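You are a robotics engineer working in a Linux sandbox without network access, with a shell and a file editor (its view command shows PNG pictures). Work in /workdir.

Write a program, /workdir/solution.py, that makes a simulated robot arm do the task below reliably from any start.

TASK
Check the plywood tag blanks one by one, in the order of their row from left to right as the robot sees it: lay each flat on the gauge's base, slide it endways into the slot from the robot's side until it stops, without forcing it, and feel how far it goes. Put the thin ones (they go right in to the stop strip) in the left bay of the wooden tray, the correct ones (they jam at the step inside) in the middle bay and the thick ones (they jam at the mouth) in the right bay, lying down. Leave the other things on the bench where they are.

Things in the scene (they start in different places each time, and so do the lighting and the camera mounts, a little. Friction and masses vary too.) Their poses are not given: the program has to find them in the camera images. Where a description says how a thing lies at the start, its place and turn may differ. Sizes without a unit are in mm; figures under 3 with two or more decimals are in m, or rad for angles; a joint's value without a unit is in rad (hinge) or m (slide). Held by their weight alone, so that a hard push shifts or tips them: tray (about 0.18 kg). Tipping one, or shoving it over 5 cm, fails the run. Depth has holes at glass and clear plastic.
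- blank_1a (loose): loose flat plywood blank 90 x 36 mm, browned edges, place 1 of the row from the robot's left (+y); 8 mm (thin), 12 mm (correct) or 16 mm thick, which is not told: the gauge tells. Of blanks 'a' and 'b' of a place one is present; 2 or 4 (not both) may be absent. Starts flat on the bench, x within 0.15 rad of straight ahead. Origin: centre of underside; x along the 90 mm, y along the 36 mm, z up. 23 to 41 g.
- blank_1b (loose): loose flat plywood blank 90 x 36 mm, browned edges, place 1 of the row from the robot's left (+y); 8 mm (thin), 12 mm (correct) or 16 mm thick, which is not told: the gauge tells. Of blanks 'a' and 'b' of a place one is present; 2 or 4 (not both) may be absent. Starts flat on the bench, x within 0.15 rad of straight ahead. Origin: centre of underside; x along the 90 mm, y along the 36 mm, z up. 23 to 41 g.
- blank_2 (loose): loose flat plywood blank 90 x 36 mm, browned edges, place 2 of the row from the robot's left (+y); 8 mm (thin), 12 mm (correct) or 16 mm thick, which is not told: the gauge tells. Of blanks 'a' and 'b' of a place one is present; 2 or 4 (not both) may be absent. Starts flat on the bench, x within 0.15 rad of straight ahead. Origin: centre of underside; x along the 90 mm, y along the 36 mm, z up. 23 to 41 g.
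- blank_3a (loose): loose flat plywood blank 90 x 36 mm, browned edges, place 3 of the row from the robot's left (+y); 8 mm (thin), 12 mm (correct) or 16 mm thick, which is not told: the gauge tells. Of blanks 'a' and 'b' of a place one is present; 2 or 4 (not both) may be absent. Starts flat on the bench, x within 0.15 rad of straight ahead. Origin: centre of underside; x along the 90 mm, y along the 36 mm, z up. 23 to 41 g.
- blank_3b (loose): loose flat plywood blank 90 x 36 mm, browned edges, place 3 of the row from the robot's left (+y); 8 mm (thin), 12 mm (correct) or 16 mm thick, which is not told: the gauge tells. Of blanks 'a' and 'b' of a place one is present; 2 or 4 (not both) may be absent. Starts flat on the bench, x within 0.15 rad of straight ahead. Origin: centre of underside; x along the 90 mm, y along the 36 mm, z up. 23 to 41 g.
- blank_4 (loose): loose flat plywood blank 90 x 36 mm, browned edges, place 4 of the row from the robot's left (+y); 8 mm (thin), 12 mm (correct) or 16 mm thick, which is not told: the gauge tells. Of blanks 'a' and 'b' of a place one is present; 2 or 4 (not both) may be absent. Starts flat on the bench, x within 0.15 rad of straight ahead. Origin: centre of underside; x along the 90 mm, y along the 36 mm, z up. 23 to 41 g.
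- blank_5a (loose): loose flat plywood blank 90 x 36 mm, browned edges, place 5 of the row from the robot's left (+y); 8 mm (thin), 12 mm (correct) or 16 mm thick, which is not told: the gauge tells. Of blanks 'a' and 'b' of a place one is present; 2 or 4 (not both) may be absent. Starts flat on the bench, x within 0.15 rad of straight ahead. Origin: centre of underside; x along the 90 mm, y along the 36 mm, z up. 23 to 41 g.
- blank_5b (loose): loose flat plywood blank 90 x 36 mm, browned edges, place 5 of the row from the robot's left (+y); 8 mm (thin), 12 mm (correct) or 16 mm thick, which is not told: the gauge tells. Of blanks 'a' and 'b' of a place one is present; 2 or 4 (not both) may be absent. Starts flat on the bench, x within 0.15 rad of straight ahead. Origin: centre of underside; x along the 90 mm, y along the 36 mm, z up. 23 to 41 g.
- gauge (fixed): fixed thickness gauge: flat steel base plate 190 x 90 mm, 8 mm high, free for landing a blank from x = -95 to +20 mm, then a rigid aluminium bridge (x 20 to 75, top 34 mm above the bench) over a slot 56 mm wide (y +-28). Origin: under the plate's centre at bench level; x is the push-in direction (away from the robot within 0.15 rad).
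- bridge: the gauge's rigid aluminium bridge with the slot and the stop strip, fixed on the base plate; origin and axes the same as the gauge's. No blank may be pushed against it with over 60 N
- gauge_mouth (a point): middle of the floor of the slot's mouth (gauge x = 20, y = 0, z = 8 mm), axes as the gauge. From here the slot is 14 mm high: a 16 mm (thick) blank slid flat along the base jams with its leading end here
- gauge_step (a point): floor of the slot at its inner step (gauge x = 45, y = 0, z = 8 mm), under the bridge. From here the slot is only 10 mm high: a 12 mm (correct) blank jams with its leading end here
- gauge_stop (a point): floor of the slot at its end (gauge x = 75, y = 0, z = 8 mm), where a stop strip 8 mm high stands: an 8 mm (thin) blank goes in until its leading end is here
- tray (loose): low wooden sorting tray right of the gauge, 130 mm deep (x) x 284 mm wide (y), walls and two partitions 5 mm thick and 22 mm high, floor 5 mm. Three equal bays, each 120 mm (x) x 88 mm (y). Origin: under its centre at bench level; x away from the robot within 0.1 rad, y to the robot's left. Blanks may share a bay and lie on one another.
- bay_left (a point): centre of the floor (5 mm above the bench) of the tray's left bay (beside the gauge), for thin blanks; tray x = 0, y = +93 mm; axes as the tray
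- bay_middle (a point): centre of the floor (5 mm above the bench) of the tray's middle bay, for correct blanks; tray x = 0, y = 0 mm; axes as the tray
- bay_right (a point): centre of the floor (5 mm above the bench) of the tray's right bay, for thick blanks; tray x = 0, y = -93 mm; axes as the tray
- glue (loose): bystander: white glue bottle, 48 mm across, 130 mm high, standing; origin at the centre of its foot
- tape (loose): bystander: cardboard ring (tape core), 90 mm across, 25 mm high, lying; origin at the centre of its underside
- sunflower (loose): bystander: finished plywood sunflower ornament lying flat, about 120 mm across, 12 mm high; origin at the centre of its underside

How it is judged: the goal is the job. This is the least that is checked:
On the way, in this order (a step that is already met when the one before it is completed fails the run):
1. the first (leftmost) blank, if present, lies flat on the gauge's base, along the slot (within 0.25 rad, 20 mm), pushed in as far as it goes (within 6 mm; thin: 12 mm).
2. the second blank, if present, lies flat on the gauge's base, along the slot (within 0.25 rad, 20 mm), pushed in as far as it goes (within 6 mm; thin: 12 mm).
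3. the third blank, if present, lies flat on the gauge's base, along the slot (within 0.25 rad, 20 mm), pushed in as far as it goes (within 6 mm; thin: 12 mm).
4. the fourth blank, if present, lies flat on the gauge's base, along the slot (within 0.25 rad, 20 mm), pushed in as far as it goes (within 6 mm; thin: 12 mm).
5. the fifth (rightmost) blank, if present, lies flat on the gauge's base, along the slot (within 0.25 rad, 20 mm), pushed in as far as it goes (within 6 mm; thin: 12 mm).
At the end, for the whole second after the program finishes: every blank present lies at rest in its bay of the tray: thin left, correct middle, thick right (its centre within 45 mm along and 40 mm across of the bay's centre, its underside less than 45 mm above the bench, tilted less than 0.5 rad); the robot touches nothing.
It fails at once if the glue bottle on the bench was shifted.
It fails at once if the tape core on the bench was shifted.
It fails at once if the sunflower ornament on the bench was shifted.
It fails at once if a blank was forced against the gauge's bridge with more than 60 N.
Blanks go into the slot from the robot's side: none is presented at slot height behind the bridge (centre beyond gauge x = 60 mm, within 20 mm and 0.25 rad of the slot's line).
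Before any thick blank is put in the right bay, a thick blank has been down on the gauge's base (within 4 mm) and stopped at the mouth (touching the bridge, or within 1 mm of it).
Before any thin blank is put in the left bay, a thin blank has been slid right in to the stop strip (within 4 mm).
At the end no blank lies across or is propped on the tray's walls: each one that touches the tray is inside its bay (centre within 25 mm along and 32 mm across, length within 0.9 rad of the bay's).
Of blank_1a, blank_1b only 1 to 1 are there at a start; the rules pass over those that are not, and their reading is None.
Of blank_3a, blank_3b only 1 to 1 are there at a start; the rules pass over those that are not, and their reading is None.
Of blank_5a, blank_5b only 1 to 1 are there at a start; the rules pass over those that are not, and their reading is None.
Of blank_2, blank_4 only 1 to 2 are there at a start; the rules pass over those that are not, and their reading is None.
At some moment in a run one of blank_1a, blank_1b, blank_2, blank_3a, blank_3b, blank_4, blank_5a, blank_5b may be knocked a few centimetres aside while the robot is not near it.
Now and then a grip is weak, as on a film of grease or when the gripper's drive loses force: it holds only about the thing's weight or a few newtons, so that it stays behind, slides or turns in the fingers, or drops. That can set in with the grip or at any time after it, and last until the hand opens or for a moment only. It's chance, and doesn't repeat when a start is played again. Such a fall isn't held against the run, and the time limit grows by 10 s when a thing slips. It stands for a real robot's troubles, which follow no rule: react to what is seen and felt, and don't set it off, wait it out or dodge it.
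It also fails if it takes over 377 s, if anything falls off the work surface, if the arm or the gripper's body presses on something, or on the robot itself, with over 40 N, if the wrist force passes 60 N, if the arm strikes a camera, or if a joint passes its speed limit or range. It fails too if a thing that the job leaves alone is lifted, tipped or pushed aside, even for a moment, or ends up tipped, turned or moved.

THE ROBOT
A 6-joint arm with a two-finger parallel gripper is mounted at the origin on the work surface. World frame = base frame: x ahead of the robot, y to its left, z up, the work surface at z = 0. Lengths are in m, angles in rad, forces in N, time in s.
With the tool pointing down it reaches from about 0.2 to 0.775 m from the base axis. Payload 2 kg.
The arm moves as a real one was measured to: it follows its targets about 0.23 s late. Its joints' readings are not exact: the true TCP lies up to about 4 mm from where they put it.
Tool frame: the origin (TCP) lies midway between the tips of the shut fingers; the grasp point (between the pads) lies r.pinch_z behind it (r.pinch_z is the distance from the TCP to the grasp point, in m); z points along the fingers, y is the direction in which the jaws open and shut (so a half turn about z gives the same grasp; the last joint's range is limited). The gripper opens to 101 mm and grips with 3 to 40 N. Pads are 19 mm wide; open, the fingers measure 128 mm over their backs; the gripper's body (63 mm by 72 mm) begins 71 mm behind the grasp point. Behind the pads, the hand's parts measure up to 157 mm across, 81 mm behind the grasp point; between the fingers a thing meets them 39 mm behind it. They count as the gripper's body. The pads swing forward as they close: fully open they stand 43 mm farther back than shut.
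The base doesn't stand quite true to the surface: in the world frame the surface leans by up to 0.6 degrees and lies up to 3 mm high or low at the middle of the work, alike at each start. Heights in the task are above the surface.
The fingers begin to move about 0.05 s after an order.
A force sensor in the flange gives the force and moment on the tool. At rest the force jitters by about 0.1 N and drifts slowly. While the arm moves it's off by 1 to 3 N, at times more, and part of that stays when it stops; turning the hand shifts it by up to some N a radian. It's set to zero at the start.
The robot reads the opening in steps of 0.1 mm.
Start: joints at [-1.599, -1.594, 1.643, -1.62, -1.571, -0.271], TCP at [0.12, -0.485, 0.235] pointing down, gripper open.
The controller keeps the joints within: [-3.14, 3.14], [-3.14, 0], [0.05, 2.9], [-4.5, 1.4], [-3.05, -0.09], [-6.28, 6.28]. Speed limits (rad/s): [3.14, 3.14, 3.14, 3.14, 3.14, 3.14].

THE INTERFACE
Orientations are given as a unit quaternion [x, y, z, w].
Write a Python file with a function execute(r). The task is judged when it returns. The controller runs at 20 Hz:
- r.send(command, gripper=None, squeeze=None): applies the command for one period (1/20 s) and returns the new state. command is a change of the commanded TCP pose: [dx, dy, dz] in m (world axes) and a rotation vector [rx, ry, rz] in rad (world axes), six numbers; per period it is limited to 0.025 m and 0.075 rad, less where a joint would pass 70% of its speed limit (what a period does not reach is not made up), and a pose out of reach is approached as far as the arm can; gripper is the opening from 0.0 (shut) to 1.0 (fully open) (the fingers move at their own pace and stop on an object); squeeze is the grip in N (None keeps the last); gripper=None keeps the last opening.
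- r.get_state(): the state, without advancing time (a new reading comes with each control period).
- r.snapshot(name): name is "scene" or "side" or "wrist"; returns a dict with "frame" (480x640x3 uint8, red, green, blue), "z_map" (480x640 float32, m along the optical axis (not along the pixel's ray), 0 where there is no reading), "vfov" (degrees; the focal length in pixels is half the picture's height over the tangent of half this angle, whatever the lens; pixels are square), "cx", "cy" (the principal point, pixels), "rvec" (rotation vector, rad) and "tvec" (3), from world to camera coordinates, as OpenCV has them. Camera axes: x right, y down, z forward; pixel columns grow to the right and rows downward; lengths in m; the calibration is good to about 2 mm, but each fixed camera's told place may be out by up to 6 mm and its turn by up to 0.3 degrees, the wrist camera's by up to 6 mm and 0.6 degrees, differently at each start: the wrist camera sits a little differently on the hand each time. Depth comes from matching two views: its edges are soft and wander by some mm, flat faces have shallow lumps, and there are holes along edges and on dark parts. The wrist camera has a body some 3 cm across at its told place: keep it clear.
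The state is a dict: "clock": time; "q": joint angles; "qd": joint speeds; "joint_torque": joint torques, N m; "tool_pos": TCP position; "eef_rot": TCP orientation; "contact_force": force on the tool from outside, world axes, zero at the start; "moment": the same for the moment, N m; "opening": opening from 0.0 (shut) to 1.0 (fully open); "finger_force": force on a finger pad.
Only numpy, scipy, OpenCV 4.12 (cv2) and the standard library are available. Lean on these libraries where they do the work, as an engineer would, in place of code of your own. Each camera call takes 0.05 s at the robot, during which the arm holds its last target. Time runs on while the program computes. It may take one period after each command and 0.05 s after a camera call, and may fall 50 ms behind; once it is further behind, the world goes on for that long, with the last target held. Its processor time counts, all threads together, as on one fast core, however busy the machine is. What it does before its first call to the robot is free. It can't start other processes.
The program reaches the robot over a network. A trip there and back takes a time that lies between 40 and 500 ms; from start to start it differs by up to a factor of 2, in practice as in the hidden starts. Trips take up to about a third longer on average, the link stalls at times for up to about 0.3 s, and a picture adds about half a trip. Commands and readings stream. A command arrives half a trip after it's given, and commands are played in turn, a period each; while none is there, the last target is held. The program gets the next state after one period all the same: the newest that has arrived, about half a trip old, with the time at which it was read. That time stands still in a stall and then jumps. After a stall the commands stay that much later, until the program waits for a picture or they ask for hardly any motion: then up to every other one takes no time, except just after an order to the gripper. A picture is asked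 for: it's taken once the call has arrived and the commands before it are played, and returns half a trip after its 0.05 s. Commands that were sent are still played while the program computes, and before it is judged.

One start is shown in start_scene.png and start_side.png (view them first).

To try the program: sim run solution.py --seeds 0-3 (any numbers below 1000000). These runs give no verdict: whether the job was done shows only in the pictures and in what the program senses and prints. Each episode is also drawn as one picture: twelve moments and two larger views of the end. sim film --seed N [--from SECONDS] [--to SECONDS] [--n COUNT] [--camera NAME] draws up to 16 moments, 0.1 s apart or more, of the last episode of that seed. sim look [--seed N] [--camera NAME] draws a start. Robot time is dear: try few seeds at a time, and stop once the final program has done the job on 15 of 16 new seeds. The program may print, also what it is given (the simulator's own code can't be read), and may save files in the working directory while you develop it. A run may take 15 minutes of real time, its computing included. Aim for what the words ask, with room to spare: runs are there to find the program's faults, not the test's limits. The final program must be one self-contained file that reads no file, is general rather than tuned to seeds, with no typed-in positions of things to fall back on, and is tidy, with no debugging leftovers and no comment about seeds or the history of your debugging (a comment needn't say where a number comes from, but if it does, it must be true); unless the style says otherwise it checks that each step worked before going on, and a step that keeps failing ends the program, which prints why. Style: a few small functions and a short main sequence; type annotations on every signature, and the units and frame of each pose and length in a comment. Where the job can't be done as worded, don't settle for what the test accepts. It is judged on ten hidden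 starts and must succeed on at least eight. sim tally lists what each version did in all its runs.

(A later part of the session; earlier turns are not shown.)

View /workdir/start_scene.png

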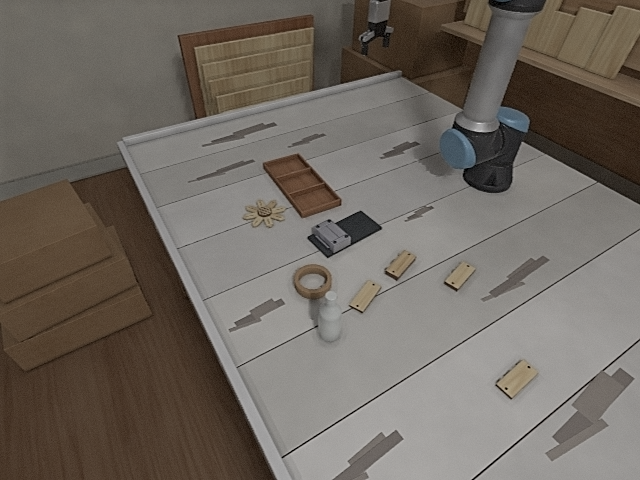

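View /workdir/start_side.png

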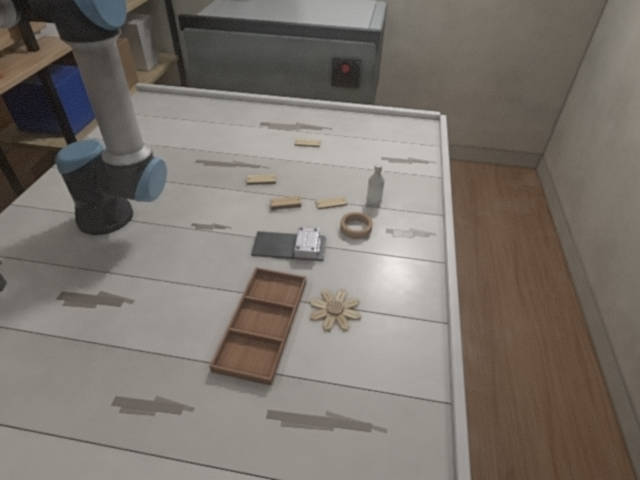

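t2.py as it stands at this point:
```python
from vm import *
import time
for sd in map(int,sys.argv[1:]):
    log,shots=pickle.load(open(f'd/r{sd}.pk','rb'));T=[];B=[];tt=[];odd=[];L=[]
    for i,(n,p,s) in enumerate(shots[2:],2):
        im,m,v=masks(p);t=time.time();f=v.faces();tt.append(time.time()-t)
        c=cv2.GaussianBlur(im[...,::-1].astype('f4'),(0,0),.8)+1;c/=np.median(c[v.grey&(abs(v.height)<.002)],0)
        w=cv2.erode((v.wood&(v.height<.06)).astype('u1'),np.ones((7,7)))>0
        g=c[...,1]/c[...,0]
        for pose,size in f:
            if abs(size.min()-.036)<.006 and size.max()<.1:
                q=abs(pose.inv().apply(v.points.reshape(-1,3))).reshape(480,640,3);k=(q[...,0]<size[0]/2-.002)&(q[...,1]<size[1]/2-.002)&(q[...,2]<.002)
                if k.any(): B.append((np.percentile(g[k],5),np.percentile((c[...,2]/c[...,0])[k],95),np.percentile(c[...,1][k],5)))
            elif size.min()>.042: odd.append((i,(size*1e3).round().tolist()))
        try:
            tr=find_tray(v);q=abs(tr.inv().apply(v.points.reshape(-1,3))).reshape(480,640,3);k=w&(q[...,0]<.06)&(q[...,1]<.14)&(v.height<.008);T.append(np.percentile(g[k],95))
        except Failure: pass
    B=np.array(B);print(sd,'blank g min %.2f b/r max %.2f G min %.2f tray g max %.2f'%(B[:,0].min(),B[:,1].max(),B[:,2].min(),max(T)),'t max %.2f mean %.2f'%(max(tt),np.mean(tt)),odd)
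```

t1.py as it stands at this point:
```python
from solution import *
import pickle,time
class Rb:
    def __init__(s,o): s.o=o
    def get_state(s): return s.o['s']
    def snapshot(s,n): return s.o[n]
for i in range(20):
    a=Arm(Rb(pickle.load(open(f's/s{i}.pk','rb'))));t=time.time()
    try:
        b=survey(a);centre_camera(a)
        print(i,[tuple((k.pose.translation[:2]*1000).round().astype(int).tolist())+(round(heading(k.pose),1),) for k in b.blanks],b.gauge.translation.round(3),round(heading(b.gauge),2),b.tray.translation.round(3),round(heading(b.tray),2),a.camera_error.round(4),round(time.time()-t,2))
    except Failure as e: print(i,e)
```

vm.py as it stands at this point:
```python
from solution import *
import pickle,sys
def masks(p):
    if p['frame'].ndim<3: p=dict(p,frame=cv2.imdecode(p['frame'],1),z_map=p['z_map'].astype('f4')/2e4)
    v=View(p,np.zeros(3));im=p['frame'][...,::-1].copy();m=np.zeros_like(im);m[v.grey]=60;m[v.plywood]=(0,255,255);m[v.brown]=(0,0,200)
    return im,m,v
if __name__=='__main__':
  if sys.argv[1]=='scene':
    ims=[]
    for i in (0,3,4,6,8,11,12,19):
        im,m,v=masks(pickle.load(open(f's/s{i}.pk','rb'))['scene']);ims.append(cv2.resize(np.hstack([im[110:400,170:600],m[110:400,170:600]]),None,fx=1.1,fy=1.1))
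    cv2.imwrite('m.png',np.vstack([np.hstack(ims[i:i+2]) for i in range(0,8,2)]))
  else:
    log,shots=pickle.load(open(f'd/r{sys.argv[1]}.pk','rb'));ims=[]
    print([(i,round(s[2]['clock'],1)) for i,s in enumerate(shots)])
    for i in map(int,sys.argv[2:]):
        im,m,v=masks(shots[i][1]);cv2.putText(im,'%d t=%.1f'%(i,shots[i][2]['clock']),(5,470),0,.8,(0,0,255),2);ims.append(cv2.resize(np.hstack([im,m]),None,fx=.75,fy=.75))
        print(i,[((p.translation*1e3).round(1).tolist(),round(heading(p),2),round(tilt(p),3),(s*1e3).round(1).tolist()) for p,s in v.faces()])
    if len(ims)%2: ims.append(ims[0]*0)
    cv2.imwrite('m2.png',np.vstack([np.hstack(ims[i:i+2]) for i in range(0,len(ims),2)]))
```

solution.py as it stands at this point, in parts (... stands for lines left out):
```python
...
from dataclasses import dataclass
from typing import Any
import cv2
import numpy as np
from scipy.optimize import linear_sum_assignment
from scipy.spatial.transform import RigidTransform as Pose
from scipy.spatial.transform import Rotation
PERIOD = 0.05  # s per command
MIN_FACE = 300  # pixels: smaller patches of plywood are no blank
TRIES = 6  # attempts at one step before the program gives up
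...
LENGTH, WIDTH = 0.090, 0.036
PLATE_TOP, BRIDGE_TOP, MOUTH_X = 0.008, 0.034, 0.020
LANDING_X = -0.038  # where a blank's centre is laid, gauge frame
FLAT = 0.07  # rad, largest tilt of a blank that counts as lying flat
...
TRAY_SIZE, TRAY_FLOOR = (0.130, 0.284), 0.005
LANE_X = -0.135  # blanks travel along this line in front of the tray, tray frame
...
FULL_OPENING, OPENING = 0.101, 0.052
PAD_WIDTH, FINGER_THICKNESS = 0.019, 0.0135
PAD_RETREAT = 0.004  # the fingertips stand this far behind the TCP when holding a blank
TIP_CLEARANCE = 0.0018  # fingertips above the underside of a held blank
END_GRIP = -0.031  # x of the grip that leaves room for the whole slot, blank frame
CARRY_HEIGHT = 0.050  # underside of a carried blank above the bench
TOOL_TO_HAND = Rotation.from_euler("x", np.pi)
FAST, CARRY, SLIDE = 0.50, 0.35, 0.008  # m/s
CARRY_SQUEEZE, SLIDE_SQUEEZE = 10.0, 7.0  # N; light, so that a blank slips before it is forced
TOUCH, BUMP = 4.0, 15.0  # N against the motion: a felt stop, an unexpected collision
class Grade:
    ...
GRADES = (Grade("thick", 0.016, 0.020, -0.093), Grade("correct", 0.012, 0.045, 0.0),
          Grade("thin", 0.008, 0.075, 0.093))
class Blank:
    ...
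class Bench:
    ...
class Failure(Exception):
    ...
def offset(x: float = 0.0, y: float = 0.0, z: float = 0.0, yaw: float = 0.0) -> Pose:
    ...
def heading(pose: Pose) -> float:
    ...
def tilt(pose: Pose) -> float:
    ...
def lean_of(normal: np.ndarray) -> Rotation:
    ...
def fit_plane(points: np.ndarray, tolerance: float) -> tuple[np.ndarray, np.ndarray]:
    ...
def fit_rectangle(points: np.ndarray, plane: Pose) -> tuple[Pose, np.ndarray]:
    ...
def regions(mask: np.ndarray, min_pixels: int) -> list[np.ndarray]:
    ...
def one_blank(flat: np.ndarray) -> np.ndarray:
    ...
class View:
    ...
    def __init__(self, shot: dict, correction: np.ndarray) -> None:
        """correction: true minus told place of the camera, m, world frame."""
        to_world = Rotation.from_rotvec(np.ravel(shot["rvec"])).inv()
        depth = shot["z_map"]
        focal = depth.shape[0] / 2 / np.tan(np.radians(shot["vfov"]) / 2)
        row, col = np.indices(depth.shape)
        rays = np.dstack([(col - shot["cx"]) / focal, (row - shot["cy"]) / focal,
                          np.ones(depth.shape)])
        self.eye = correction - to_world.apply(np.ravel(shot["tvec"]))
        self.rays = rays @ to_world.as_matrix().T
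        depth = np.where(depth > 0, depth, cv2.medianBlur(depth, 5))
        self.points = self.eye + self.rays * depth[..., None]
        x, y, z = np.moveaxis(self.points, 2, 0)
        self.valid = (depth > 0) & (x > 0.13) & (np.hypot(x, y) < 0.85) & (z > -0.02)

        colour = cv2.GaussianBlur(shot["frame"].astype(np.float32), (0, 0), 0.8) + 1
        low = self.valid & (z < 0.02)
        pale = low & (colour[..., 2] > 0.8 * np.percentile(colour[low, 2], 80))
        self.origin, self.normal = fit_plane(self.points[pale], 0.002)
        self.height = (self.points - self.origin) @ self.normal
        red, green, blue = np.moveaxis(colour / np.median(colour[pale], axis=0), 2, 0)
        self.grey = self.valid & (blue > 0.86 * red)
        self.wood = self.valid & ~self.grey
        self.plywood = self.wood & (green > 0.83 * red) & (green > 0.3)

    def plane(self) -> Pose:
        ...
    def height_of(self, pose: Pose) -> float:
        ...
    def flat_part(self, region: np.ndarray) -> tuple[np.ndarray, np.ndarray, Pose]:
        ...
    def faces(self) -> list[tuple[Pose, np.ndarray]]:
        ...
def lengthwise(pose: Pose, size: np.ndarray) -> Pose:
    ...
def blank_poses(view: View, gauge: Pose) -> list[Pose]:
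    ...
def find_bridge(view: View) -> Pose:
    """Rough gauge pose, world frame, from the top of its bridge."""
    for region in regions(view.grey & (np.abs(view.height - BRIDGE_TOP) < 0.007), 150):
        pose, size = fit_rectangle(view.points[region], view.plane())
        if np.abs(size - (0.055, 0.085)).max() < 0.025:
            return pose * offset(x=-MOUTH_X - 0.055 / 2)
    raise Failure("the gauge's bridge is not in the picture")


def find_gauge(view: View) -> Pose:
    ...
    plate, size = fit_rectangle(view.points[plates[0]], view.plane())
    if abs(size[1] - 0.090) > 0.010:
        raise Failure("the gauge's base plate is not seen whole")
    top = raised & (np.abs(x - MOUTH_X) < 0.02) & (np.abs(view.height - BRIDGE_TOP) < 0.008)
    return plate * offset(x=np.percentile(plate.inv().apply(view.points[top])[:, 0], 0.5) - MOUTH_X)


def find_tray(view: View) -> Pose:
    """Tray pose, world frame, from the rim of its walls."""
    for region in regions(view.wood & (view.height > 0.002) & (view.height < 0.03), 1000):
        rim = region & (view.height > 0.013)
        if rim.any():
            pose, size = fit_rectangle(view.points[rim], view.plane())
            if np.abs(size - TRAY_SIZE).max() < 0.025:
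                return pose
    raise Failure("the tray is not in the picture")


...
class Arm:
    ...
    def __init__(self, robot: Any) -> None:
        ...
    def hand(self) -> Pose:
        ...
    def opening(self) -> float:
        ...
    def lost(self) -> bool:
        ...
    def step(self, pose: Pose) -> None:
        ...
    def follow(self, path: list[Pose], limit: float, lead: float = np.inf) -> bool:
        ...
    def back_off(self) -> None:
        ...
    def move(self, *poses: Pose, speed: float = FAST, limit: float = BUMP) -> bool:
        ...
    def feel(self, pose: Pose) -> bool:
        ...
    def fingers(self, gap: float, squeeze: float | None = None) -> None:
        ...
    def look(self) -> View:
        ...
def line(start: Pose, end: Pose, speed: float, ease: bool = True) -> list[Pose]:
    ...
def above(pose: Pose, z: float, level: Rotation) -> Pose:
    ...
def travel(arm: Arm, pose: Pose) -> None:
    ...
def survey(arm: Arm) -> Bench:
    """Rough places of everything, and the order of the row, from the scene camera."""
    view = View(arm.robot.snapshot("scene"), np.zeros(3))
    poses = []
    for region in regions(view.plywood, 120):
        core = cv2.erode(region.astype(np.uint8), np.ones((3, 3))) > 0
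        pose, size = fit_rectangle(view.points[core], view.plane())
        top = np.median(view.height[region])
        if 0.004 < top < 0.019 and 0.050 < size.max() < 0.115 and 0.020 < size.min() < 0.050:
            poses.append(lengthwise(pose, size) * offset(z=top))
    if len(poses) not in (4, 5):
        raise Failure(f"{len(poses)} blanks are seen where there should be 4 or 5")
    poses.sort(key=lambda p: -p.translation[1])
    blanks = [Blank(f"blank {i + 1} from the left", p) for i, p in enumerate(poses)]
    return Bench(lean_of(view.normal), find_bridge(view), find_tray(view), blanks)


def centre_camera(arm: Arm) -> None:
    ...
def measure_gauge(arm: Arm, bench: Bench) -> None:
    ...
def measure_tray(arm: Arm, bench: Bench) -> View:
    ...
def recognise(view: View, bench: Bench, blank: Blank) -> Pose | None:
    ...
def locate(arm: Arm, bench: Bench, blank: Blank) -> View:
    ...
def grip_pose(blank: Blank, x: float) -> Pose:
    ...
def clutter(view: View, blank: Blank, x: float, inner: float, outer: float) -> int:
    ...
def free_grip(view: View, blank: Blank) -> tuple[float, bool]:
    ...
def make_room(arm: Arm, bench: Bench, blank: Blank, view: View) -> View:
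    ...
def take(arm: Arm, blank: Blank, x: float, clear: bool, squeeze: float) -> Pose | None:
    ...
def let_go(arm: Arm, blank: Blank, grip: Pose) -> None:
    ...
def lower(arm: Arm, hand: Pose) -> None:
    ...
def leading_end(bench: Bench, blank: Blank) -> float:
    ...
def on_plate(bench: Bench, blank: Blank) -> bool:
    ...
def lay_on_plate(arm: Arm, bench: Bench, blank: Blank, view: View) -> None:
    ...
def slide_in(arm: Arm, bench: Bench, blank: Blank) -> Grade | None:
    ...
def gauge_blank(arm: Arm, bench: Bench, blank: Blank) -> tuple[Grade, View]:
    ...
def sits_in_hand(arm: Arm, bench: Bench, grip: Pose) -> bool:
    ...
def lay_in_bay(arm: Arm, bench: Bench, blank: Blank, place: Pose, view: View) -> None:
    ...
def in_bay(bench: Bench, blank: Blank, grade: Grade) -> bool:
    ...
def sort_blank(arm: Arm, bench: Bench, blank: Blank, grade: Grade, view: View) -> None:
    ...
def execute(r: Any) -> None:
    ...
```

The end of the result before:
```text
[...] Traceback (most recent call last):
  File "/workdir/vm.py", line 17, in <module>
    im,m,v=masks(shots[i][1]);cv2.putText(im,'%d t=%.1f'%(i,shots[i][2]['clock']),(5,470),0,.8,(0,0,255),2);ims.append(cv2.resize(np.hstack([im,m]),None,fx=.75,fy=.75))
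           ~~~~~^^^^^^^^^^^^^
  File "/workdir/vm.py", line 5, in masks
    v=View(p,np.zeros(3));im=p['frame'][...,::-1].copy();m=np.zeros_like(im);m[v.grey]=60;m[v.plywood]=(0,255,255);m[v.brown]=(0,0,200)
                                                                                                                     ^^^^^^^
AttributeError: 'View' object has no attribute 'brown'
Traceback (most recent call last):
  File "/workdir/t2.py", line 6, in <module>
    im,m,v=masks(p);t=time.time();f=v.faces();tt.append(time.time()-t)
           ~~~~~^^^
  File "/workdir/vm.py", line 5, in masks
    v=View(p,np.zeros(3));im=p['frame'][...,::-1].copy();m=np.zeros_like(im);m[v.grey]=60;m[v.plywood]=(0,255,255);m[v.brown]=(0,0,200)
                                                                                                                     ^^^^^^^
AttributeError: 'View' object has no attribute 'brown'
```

```bash
cd /workdir; sed -i 's/m\[v.plywood\]=(0,255,255);m\[v.brown\]=(0,0,200)/m[v.wood]=(0,0,200);m[v.plywood]=(0,255,255)/' vm.py
python3 vm.py 3 10 11 12 13| tail -n +2; python3 vm.py 8 -6 -5 -4 -1 | tail -n +2; python3 t2.py 3 4 5 6 7 8
python3 - <<'E'
from vm import *
for i in range(20):
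    im,m,v=masks(pickle.load(open(f's/s{i}.pk','rb'))['scene'])
    r=regions(v.wood&(v.height>.002)&(v.height<.03),1000)[0];rim=r&(v.height>.013)
    b=regions(v.grey & (np.abs(v.height - BRIDGE_TOP) < 0.007), 150)
    print(i,(fit_rectangle(v.points[rim],v.plane())[1]*1e3).round(),[(fit_rectangle(v.points[x],v.plane())[1]*1e3).round().tolist() for x in b])
E
```

```text
10 [([526.3, 245.2, 7.7], 0.41, 0.009, [78.1, 37.4]), ([451.4, 306.9, 11.3], 0.08, 0.008, [89.9, 36.2]), ([389.7, 260.3, 14.8], 0.19, 0.009, [91.0, 35.6])]
11 [([525.2, 244.4, 7.8], 0.41, 0.009, [74.4, 37.6]), ([451.7, 306.9, 11.4], 0.09, 0.007, [89.1, 35.7]), ([389.7, 260.6, 14.8], 0.21, 0.007, [89.9, 35.8])]
12 [([523.5, 243.8, 7.7], 0.4, 0.007, [71.6, 37.9]), ([389.2, 260.5, 14.8], 0.21, 0.005, [89.2, 36.5]), ([451.2, 306.6, 11.3], 0.1, 0.011, [90.0, 36.2])]
13 [([521.7, 243.5, 7.6], 0.4, 0.012, [69.3, 36.4]), ([388.2, 260.5, 14.6], 0.2, 0.017, [88.5, 35.9]), ([451.1, 306.5, 11.1], 0.1, 0.02, [89.6, 36.6])]
-6 [([402.1, 14.5, 12.1], 0.31, 0.029, [52.7, 20.3]), ([552.8, 259.2, 7.3], -0.01, 0.015, [89.8, 36.1]), ([477.3, 227.2, 6.9], -0.1, 0.015, [90.2, 36.4])]
-5 [([425.5, -5.0, 12.7], -0.13, 0.008, [90.3, 38.3]), ([477.6, 226.4, 7.0], -0.08, 0.017, [90.5, 36.7]), ([552.7, 258.8, 7.4], -0.03, 0.011, [89.9, 35.8])]
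-4 [([425.8, -5.5, 12.7], -0.17, 0.017, [89.6, 38.1]), ([553.1, 258.1, 7.5], -0.02, 0.01, [90.0, 36.1]), ([476.7, 225.7, 7.0], -0.09, 0.026, [90.2, 36.2])]
-1 [([425.2, -6.3, 12.6], -0.14, 0.018, [90.6, 38.6]), ([552.4, 257.4, 7.4], 0.0, 0.017, [89.4, 36.6]), ([476.5, 224.3, 7.0], -0.1, 0.009, [90.2, 37.7])]
3 blank g min 0.82 b/r max 0.81 G min 0.36 tray g max 0.80 t max 0.16 mean 0.07 []
4 blank g min 0.86 b/r max 0.80 G min 0.46 tray g max 0.81 t max 0.05 mean 0.02 []
5 blank g min 0.83 b/r max 0.81 G min 0.42 tray g max 0.79 t max 0.04 mean 0.02 []
6 blank g min 0.84 b/r max 0.86 G min 0.37 tray g max 0.79 t max 0.12 mean 0.03 []
7 blank g min 0.73 b/r max 0.80 G min 0.34 tray g max 0.81 t max 0.15 mean 0.04 [(6, [95.0, 102.0]), (13, [58.0, 104.0]), (19, [95.0, 101.0])]
8 blank g min 0.85 b/r max 0.83 G min 0.42 tray g max 0.83 t max 0.15 mean 0.07 [(4, [140.0, 52.0])]
0 [142. 325.] [[60.0, 98.0]]
1 [141. 302.] [[61.0, 99.0]]
2 [140. 308.] [[59.0, 97.0]]
3 [139. 296.] [[58.0, 94.0]]
4 [136. 306.] [[58.0, 103.0]]
5 [140. 303.] [[58.0, 96.0]]
6 [135. 302.] [[59.0, 95.0]]
7 [137. 299.] [[58.0, 98.0]]
8 [136. 301.] [[57.0, 98.0]]
9 [139. 299.] [[62.0, 95.0]]
10 [139. 302.] [[62.0, 96.0]]
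11 [137. 298.] [[57.0, 97.0]]
12 [138. 302.] [[54.0, 100.0]]
13 [136. 302.] [[57.0, 97.0]]
14 [138. 298.] [[54.0, 96.0]]
15 [140. 301.] [[59.0, 91.0]]
16 [145. 310.] [[61.0, 105.0]]
17 [140. 301.] [[60.0, 94.0]]
18 [137. 300.] [[54.0, 97.0]]
19 [135. 303.] [[55.0, 96.0]]
```

```bash
cd /workdir; cat > t3.py <<'E'
from vm import *
im2=np.full((600,600,3),255,'u1')
for sd in map(int,sys.argv[1:]):
    log,shots=pickle.load(open(f'd/r{sd}.pk','rb'));T=[];B=[]
    for i,(n,p,s) in enumerate(shots[2:],2):
        im,m,v=masks(p);f=v.faces()
        c=cv2.GaussianBlur(im[...,::-1].astype('f4'),(0,0),.8)+1;c/=np.median(c[v.grey&(abs(v.height)<.002)],0)
        X=np.dstack([c[...,1]/c[...,0],c[...,2]/c[...,0]])
        w=cv2.erode((v.wood&(v.height<.06)).astype('u1'),np.ones((7,7)))>0
        for pose,size in f:
            if abs(size.min()-.036)<.004 and size.max()<.094:
                q=abs(pose.inv().apply(v.points.reshape(-1,3))).reshape(480,640,3);k=(q[...,0]<size[0]/2-.002)&(q[...,1]<size[1]/2-.002)&(q[...,2]<.002)&(c[...,1]>.3)
                B.append(X[k][::10])
        try:
            tr=find_tray(v);q=abs(tr.inv().apply(v.points.reshape(-1,3))).reshape(480,640,3);k=w&(q[...,0]<.06)&(q[...,1]<.14)&(v.height<.008);T.append(X[k][::20])
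        except Failure: pass
    for D,col in((B,(0,160,0)),(T,(0,0,255))):
        D=np.vstack(D);im2[((1-D[:,1])*900).astype(int).clip(0,599),((1-D[:,0])*1500).astype(int).clip(0,599)]=col
        h=(1-D[:,0])/(1-D[:,1]);print(sd,'hue',np.percentile(h,[2,50,98]).round(2),'g',np.percentile(D[:,0],[2,50,98]).round(2),end=' | ')
    print()
cv2.line(im2,(255,0),(255,599),(0,0,0));cv2.line(im2,(0,126),(599,126),(0,0,0));cv2.imwrite('m.png',im2)
E
python3 t3.py 3 4 5 6 7 8; python3 vm.py 7 6 13 24 25 26 27 | head -1
```

View /workdir/m.png

```text
3 hue [0.36 0.42 0.48] g [0.83 0.89 0.92] | 3 hue [0.57 0.6  0.65] g [0.69 0.77 0.8 ] | 
4 hue [0.28 0.33 0.41] g [0.88 0.92 0.94] | 4 hue [0.56 0.62 0.67] g [0.7  0.76 0.8 ] | 
5 hue [0.38 0.43 0.49] g [0.84 0.89 0.92] | 5 hue [0.56 0.6  0.65] g [0.65 0.76 0.79] | 
6 hue [0.38 0.44 0.51] g [0.85 0.9  0.93] | 6 hue [0.54 0.57 0.61] g [0.65 0.74 0.79] | 
7 hue [0.45 0.48 0.55] g [0.81 0.87 0.9 ] | 7 hue [0.58 0.63 0.69] g [0.65 0.76 0.79] | 
8 hue [0.34 0.39 0.46] g [0.86 0.91 0.93] | 8 hue [0.57 0.61 0.66] g [0.66 0.77 0.83] | 
[(0, 0.2), (1, 0.5), (2, 4.5), (3, 17.7), (4, 21.4), (5, 31.0), (6, 44.8), (7, 51.9), (8, 57.6), (9, 59.9), (10, 62.9), (11, 64.3), (12, 72.9), (13, 82.8), (14, 89.8), (15, 95.6), (16, 97.5), (17, 100.4), (18, 108.9), (19, 122.6), (20, 129.6), (21, 135.2), (22, 137.5), (23, 140.4), (24, 142.3), (25, 144.2), (26, 152.8), (27, 159.6), (28, 166.3), (29, 170.6), (30, 174.5), (31, 180.5)]
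```

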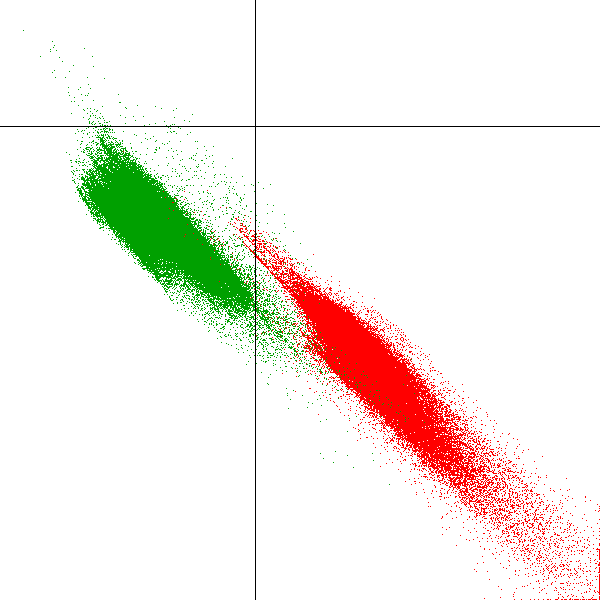

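```bash
cd /workdir; python3 - <<'E'
s=open('solution.py').read()
def sub(a,b):
    global s
    assert a in s,a
    s=s.replace(a,b)
sub("green > 0.83 * red","green > 0.82 * red");sub("blue > 0.86 * red","blue > 0.87 * red")
sub("(0.055, 0.085)).max() < 0.025","(0.055, 0.095)).max() < 0.025")
sub('''def find_tray(view: View) -> Pose:
    """Tray pose, world frame, from the rim of its walls."""''','''def find_tray(view: View, slack: float = 0.02) -> Pose:
    """Tray pose, world frame, from the rim of its walls, whose size may be off by slack (m)."""''')
sub("TRAY_SIZE).max() < 0.025","TRAY_SIZE).max() < slack")
sub("find_tray(view), blanks","find_tray(view, slack=0.08), blanks")
open('solution.py','w').write(s)
E
python3 t1.py | awk '{print NF}' | xargs
cat > inj.txt <<'E'
_lp,_lb=lay_on_plate,lay_in_bay
def _drop(arm,bench,blank,view,where,h=CARRY_HEIGHT):
    x=(bench.gauge.inv()*blank.pose).translation[0]; ing=on_plate(bench,blank)
    g=take(arm,blank,*((np.clip(MOUTH_X-0.021-x,END_GRIP,0),True) if ing else free_grip(view,blank)),10.)
    if g is None: return
    st=blank.pose
    if ing: st=offset(z=.0005)*st*offset(x=LANDING_X-x); arm.move(st*g,speed=.08)
    H=CARRY_HEIGHT+blank.thickness
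    arm.move(above(st,H,bench.level)*g,above(where,H,bench.level)*g,above(where,where.translation[2] if h is None else H,bench.level)*g); print('INJECT drop'); let_go(arm,blank,g)
_done=set()
def lay_on_plate(arm,bench,blank,view):
    i=bench.blanks.index(blank)
    if ('p',i) in _done or i>2: return _lp(arm,bench,blank,view)
    _done.add(('p',i))
    if i==0: _drop(arm,bench,blank,view,bench.gauge*offset(x=-.04,y=.05,yaw=.1))
    if i==1: _drop(arm,bench,blank,view,bench.blanks[2].pose*offset(x=-.02,y=.022,yaw=.3))
    if i==2:
        _drop(arm,bench,blank,view,bench.blanks[3].pose*offset(x=-.005,y=.040,z=0),CARRY_HEIGHT)
def lay_in_bay(arm,bench,blank,place,view):
    i=bench.blanks.index(blank)
    if ('b',i) in _done or i>2: return _lb(arm,bench,blank,place,view)
    _done.add(('b',i))
    _drop(arm,bench,blank,view,place*[offset(x=-.05),offset(x=-.08),offset(x=-.035,y=.006)][i])
E
cat > goi.sh <<'E'
cat solution.py wrap.txt ${2:-inj.txt} > devi.py; sim run devi.py --seeds $1 | tee out.txt
awk '/^seed .*: /{s=$2; gsub(":","",s)} /ID /{system("mv d/"$2".pk d/r"s".pk")}' out.txt
E
time bash goi.sh 18-19 | grep -v ' ID '
```

```text
33 29 32 28 31 28 29 31 33 31 32 28 31 31 31 28 32 31 28 31
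seed 18: ran (250.31 s, 4.42 s of it while the program computed)
  peaks (forces smoothed over 0.04 s; joint_speed as a share of its limit): {'wrist_N': 18.45, 'joint_speed': 0.38}
  printed:
    27.7 INJECT drop
    29.7   moved blank 1 from the left [  1.  21. -52.] dyaw -0.08 tilt 0.01 G [-42.  71.   8.] T [ -7. 328.   7.]
    29.7   grip (-0.031, False)
    29.7 blank 1 from the left: no room for the fingers, raking it clear
    38.7   grip (-0.015, True)
    38.8   grip (-0.015, True)
    58.5   felt 75.5 t 7.9 peak 17
    65.9 INJECT drop
    67.7   moved blank 1 from the left [  3.  -0. -33.] dyaw -0.02 tilt 0.31 G [ -48. -168.   27.] T [-47.  93.  26.]
    67.8   grip (0.0, False)
    86.9 blank 1 from the left: thin, in its bay
    94.2   moved blank 2 from the left [-25. -40.   4.] dyaw -0.02 tilt 0.01 G [-60. 338.  14.] T [ 12. 595.  14.]
    97.7 INJECT drop
    97.7 blank 2 from the left: slipped from the fingers
    115.0   felt 20.6 t 16.0 peak 18
    121.9 INJECT drop
    124.0   moved blank 2 from the left [-14.  -1. -38.] dyaw 0.00 tilt 0.32 G [ -68. -359.   30.] T [-94. -94.  29.]
    124.0   grip (0.031, False)
    136.8 blank 2 from the left: shifted in the fingers, putting it down to grip it again
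    141.3   grip (0.015, True)
    141.4   grip (0.015, True)
    150.8 blank 2 from the left: thick, in its bay
    160.1 INJECT drop
    162.3   grip (-0.031, False)
    162.3 blank 3 from the left: no room for the fingers, raking it clear
    188.0   felt 45.3 t 12.0 peak 18
    195.1 INJECT drop
    197.1   moved blank 3 from the left [  3.  -1. -35.] dyaw 0.00 tilt 0.24 G [ -20. -251.   28.] T [-32.   5.  27.]
    197.2   grip (-0.015, False)
    216.0 blank 3 from the left: correct, in its bay
    234.9   felt 20.8 t 16.0 peak 17
    248.8 blank 4 from the left: thick, in its bay
seed 19: ran (266.05 s, 5.48 s of it while the program computed)
  peaks (forces smoothed over 0.04 s; joint_speed as a share of its limit): {'wrist_N': 18.82, 'joint_speed': 0.36}
  printed:
    27.3 INJECT drop
    29.4   moved blank 1 from the left [  0.  19. -51.] dyaw -0.09 tilt 0.00 G [-43.  68.   8.] T [ 43. 327.   7.]
    29.5   grip (0.0, False)
    29.5 blank 1 from the left: no room for the fingers, raking it clear
    38.4   grip (-0.031, False)
    38.4 blank 1 from the left: no room for the fingers, raking it clear
    47.3   grip (-0.015, True)
    47.4   grip (-0.015, True)
    68.0   felt 80.0 t 8.0 peak 2
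    69.7   moved blank 1 from the left [-5.  1. -0.] dyaw -0.00 tilt 0.00 G [30. -0. 16.] T [105. 249.  16.]
    69.7 blank 1 from the left: no clear stop, gauging it again
    83.6   felt 75.5 t 8.0 peak 19
    90.1 INJECT drop
    90.1 blank 1 from the left: slipped from the fingers
    104.0 blank 1 from the left: thin, in its bay
    113.9 INJECT drop
    117.4   moved blank 2 from the left [  3.  53. -53.] dyaw 0.04 tilt 0.00 G [-267.  285.   15.] T [-151.  572.   14.]
    131.7   felt 20.2 t 15.9 peak 17
    138.6 INJECT drop
    140.8   moved blank 2 from the left [-15.  -1. -38.] dyaw 0.10 tilt 0.32 G [-120. -367.   29.] T [-95. -94.  28.]
    140.9   grip (0.031, False)
    153.9 blank 2 from the left: shifted in the fingers, putting it down to grip it again
    168.2 blank 2 from the left: thick, in its bay
    178.2 INJECT drop
    180.4   grip (0.015, True)
    180.5   grip (0.015, True)
    201.3   felt 74.9 t 7.9 peak 16
    208.9 INJECT drop
    210.7   moved blank 3 from the left [  2.  -1. -32.] dyaw -0.02 tilt 0.11 G [ -86. -168.   26.] T [-33.  98.  26.]
    210.8   grip (0.0, False)
    229.9 blank 3 from the left: thin, in its bay
    236.3   moved blank 4 from the left [-30. -17.   1.] dyaw -0.04 tilt 0.00 G [-109.  106.   16.] T [-18. 373.  15.]
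    250.0   felt 20.0 t 15.9 peak 18
    264.4 blank 4 from the left: thick, in its bay
seed 18 drawn, picture: /workdir/pics/film_57_18.png
seed 19 drawn, picture: /workdir/pics/film_57_19.png
2 run

real	3m44.172s
user	0m0.045s
sys	0m0.015s
```

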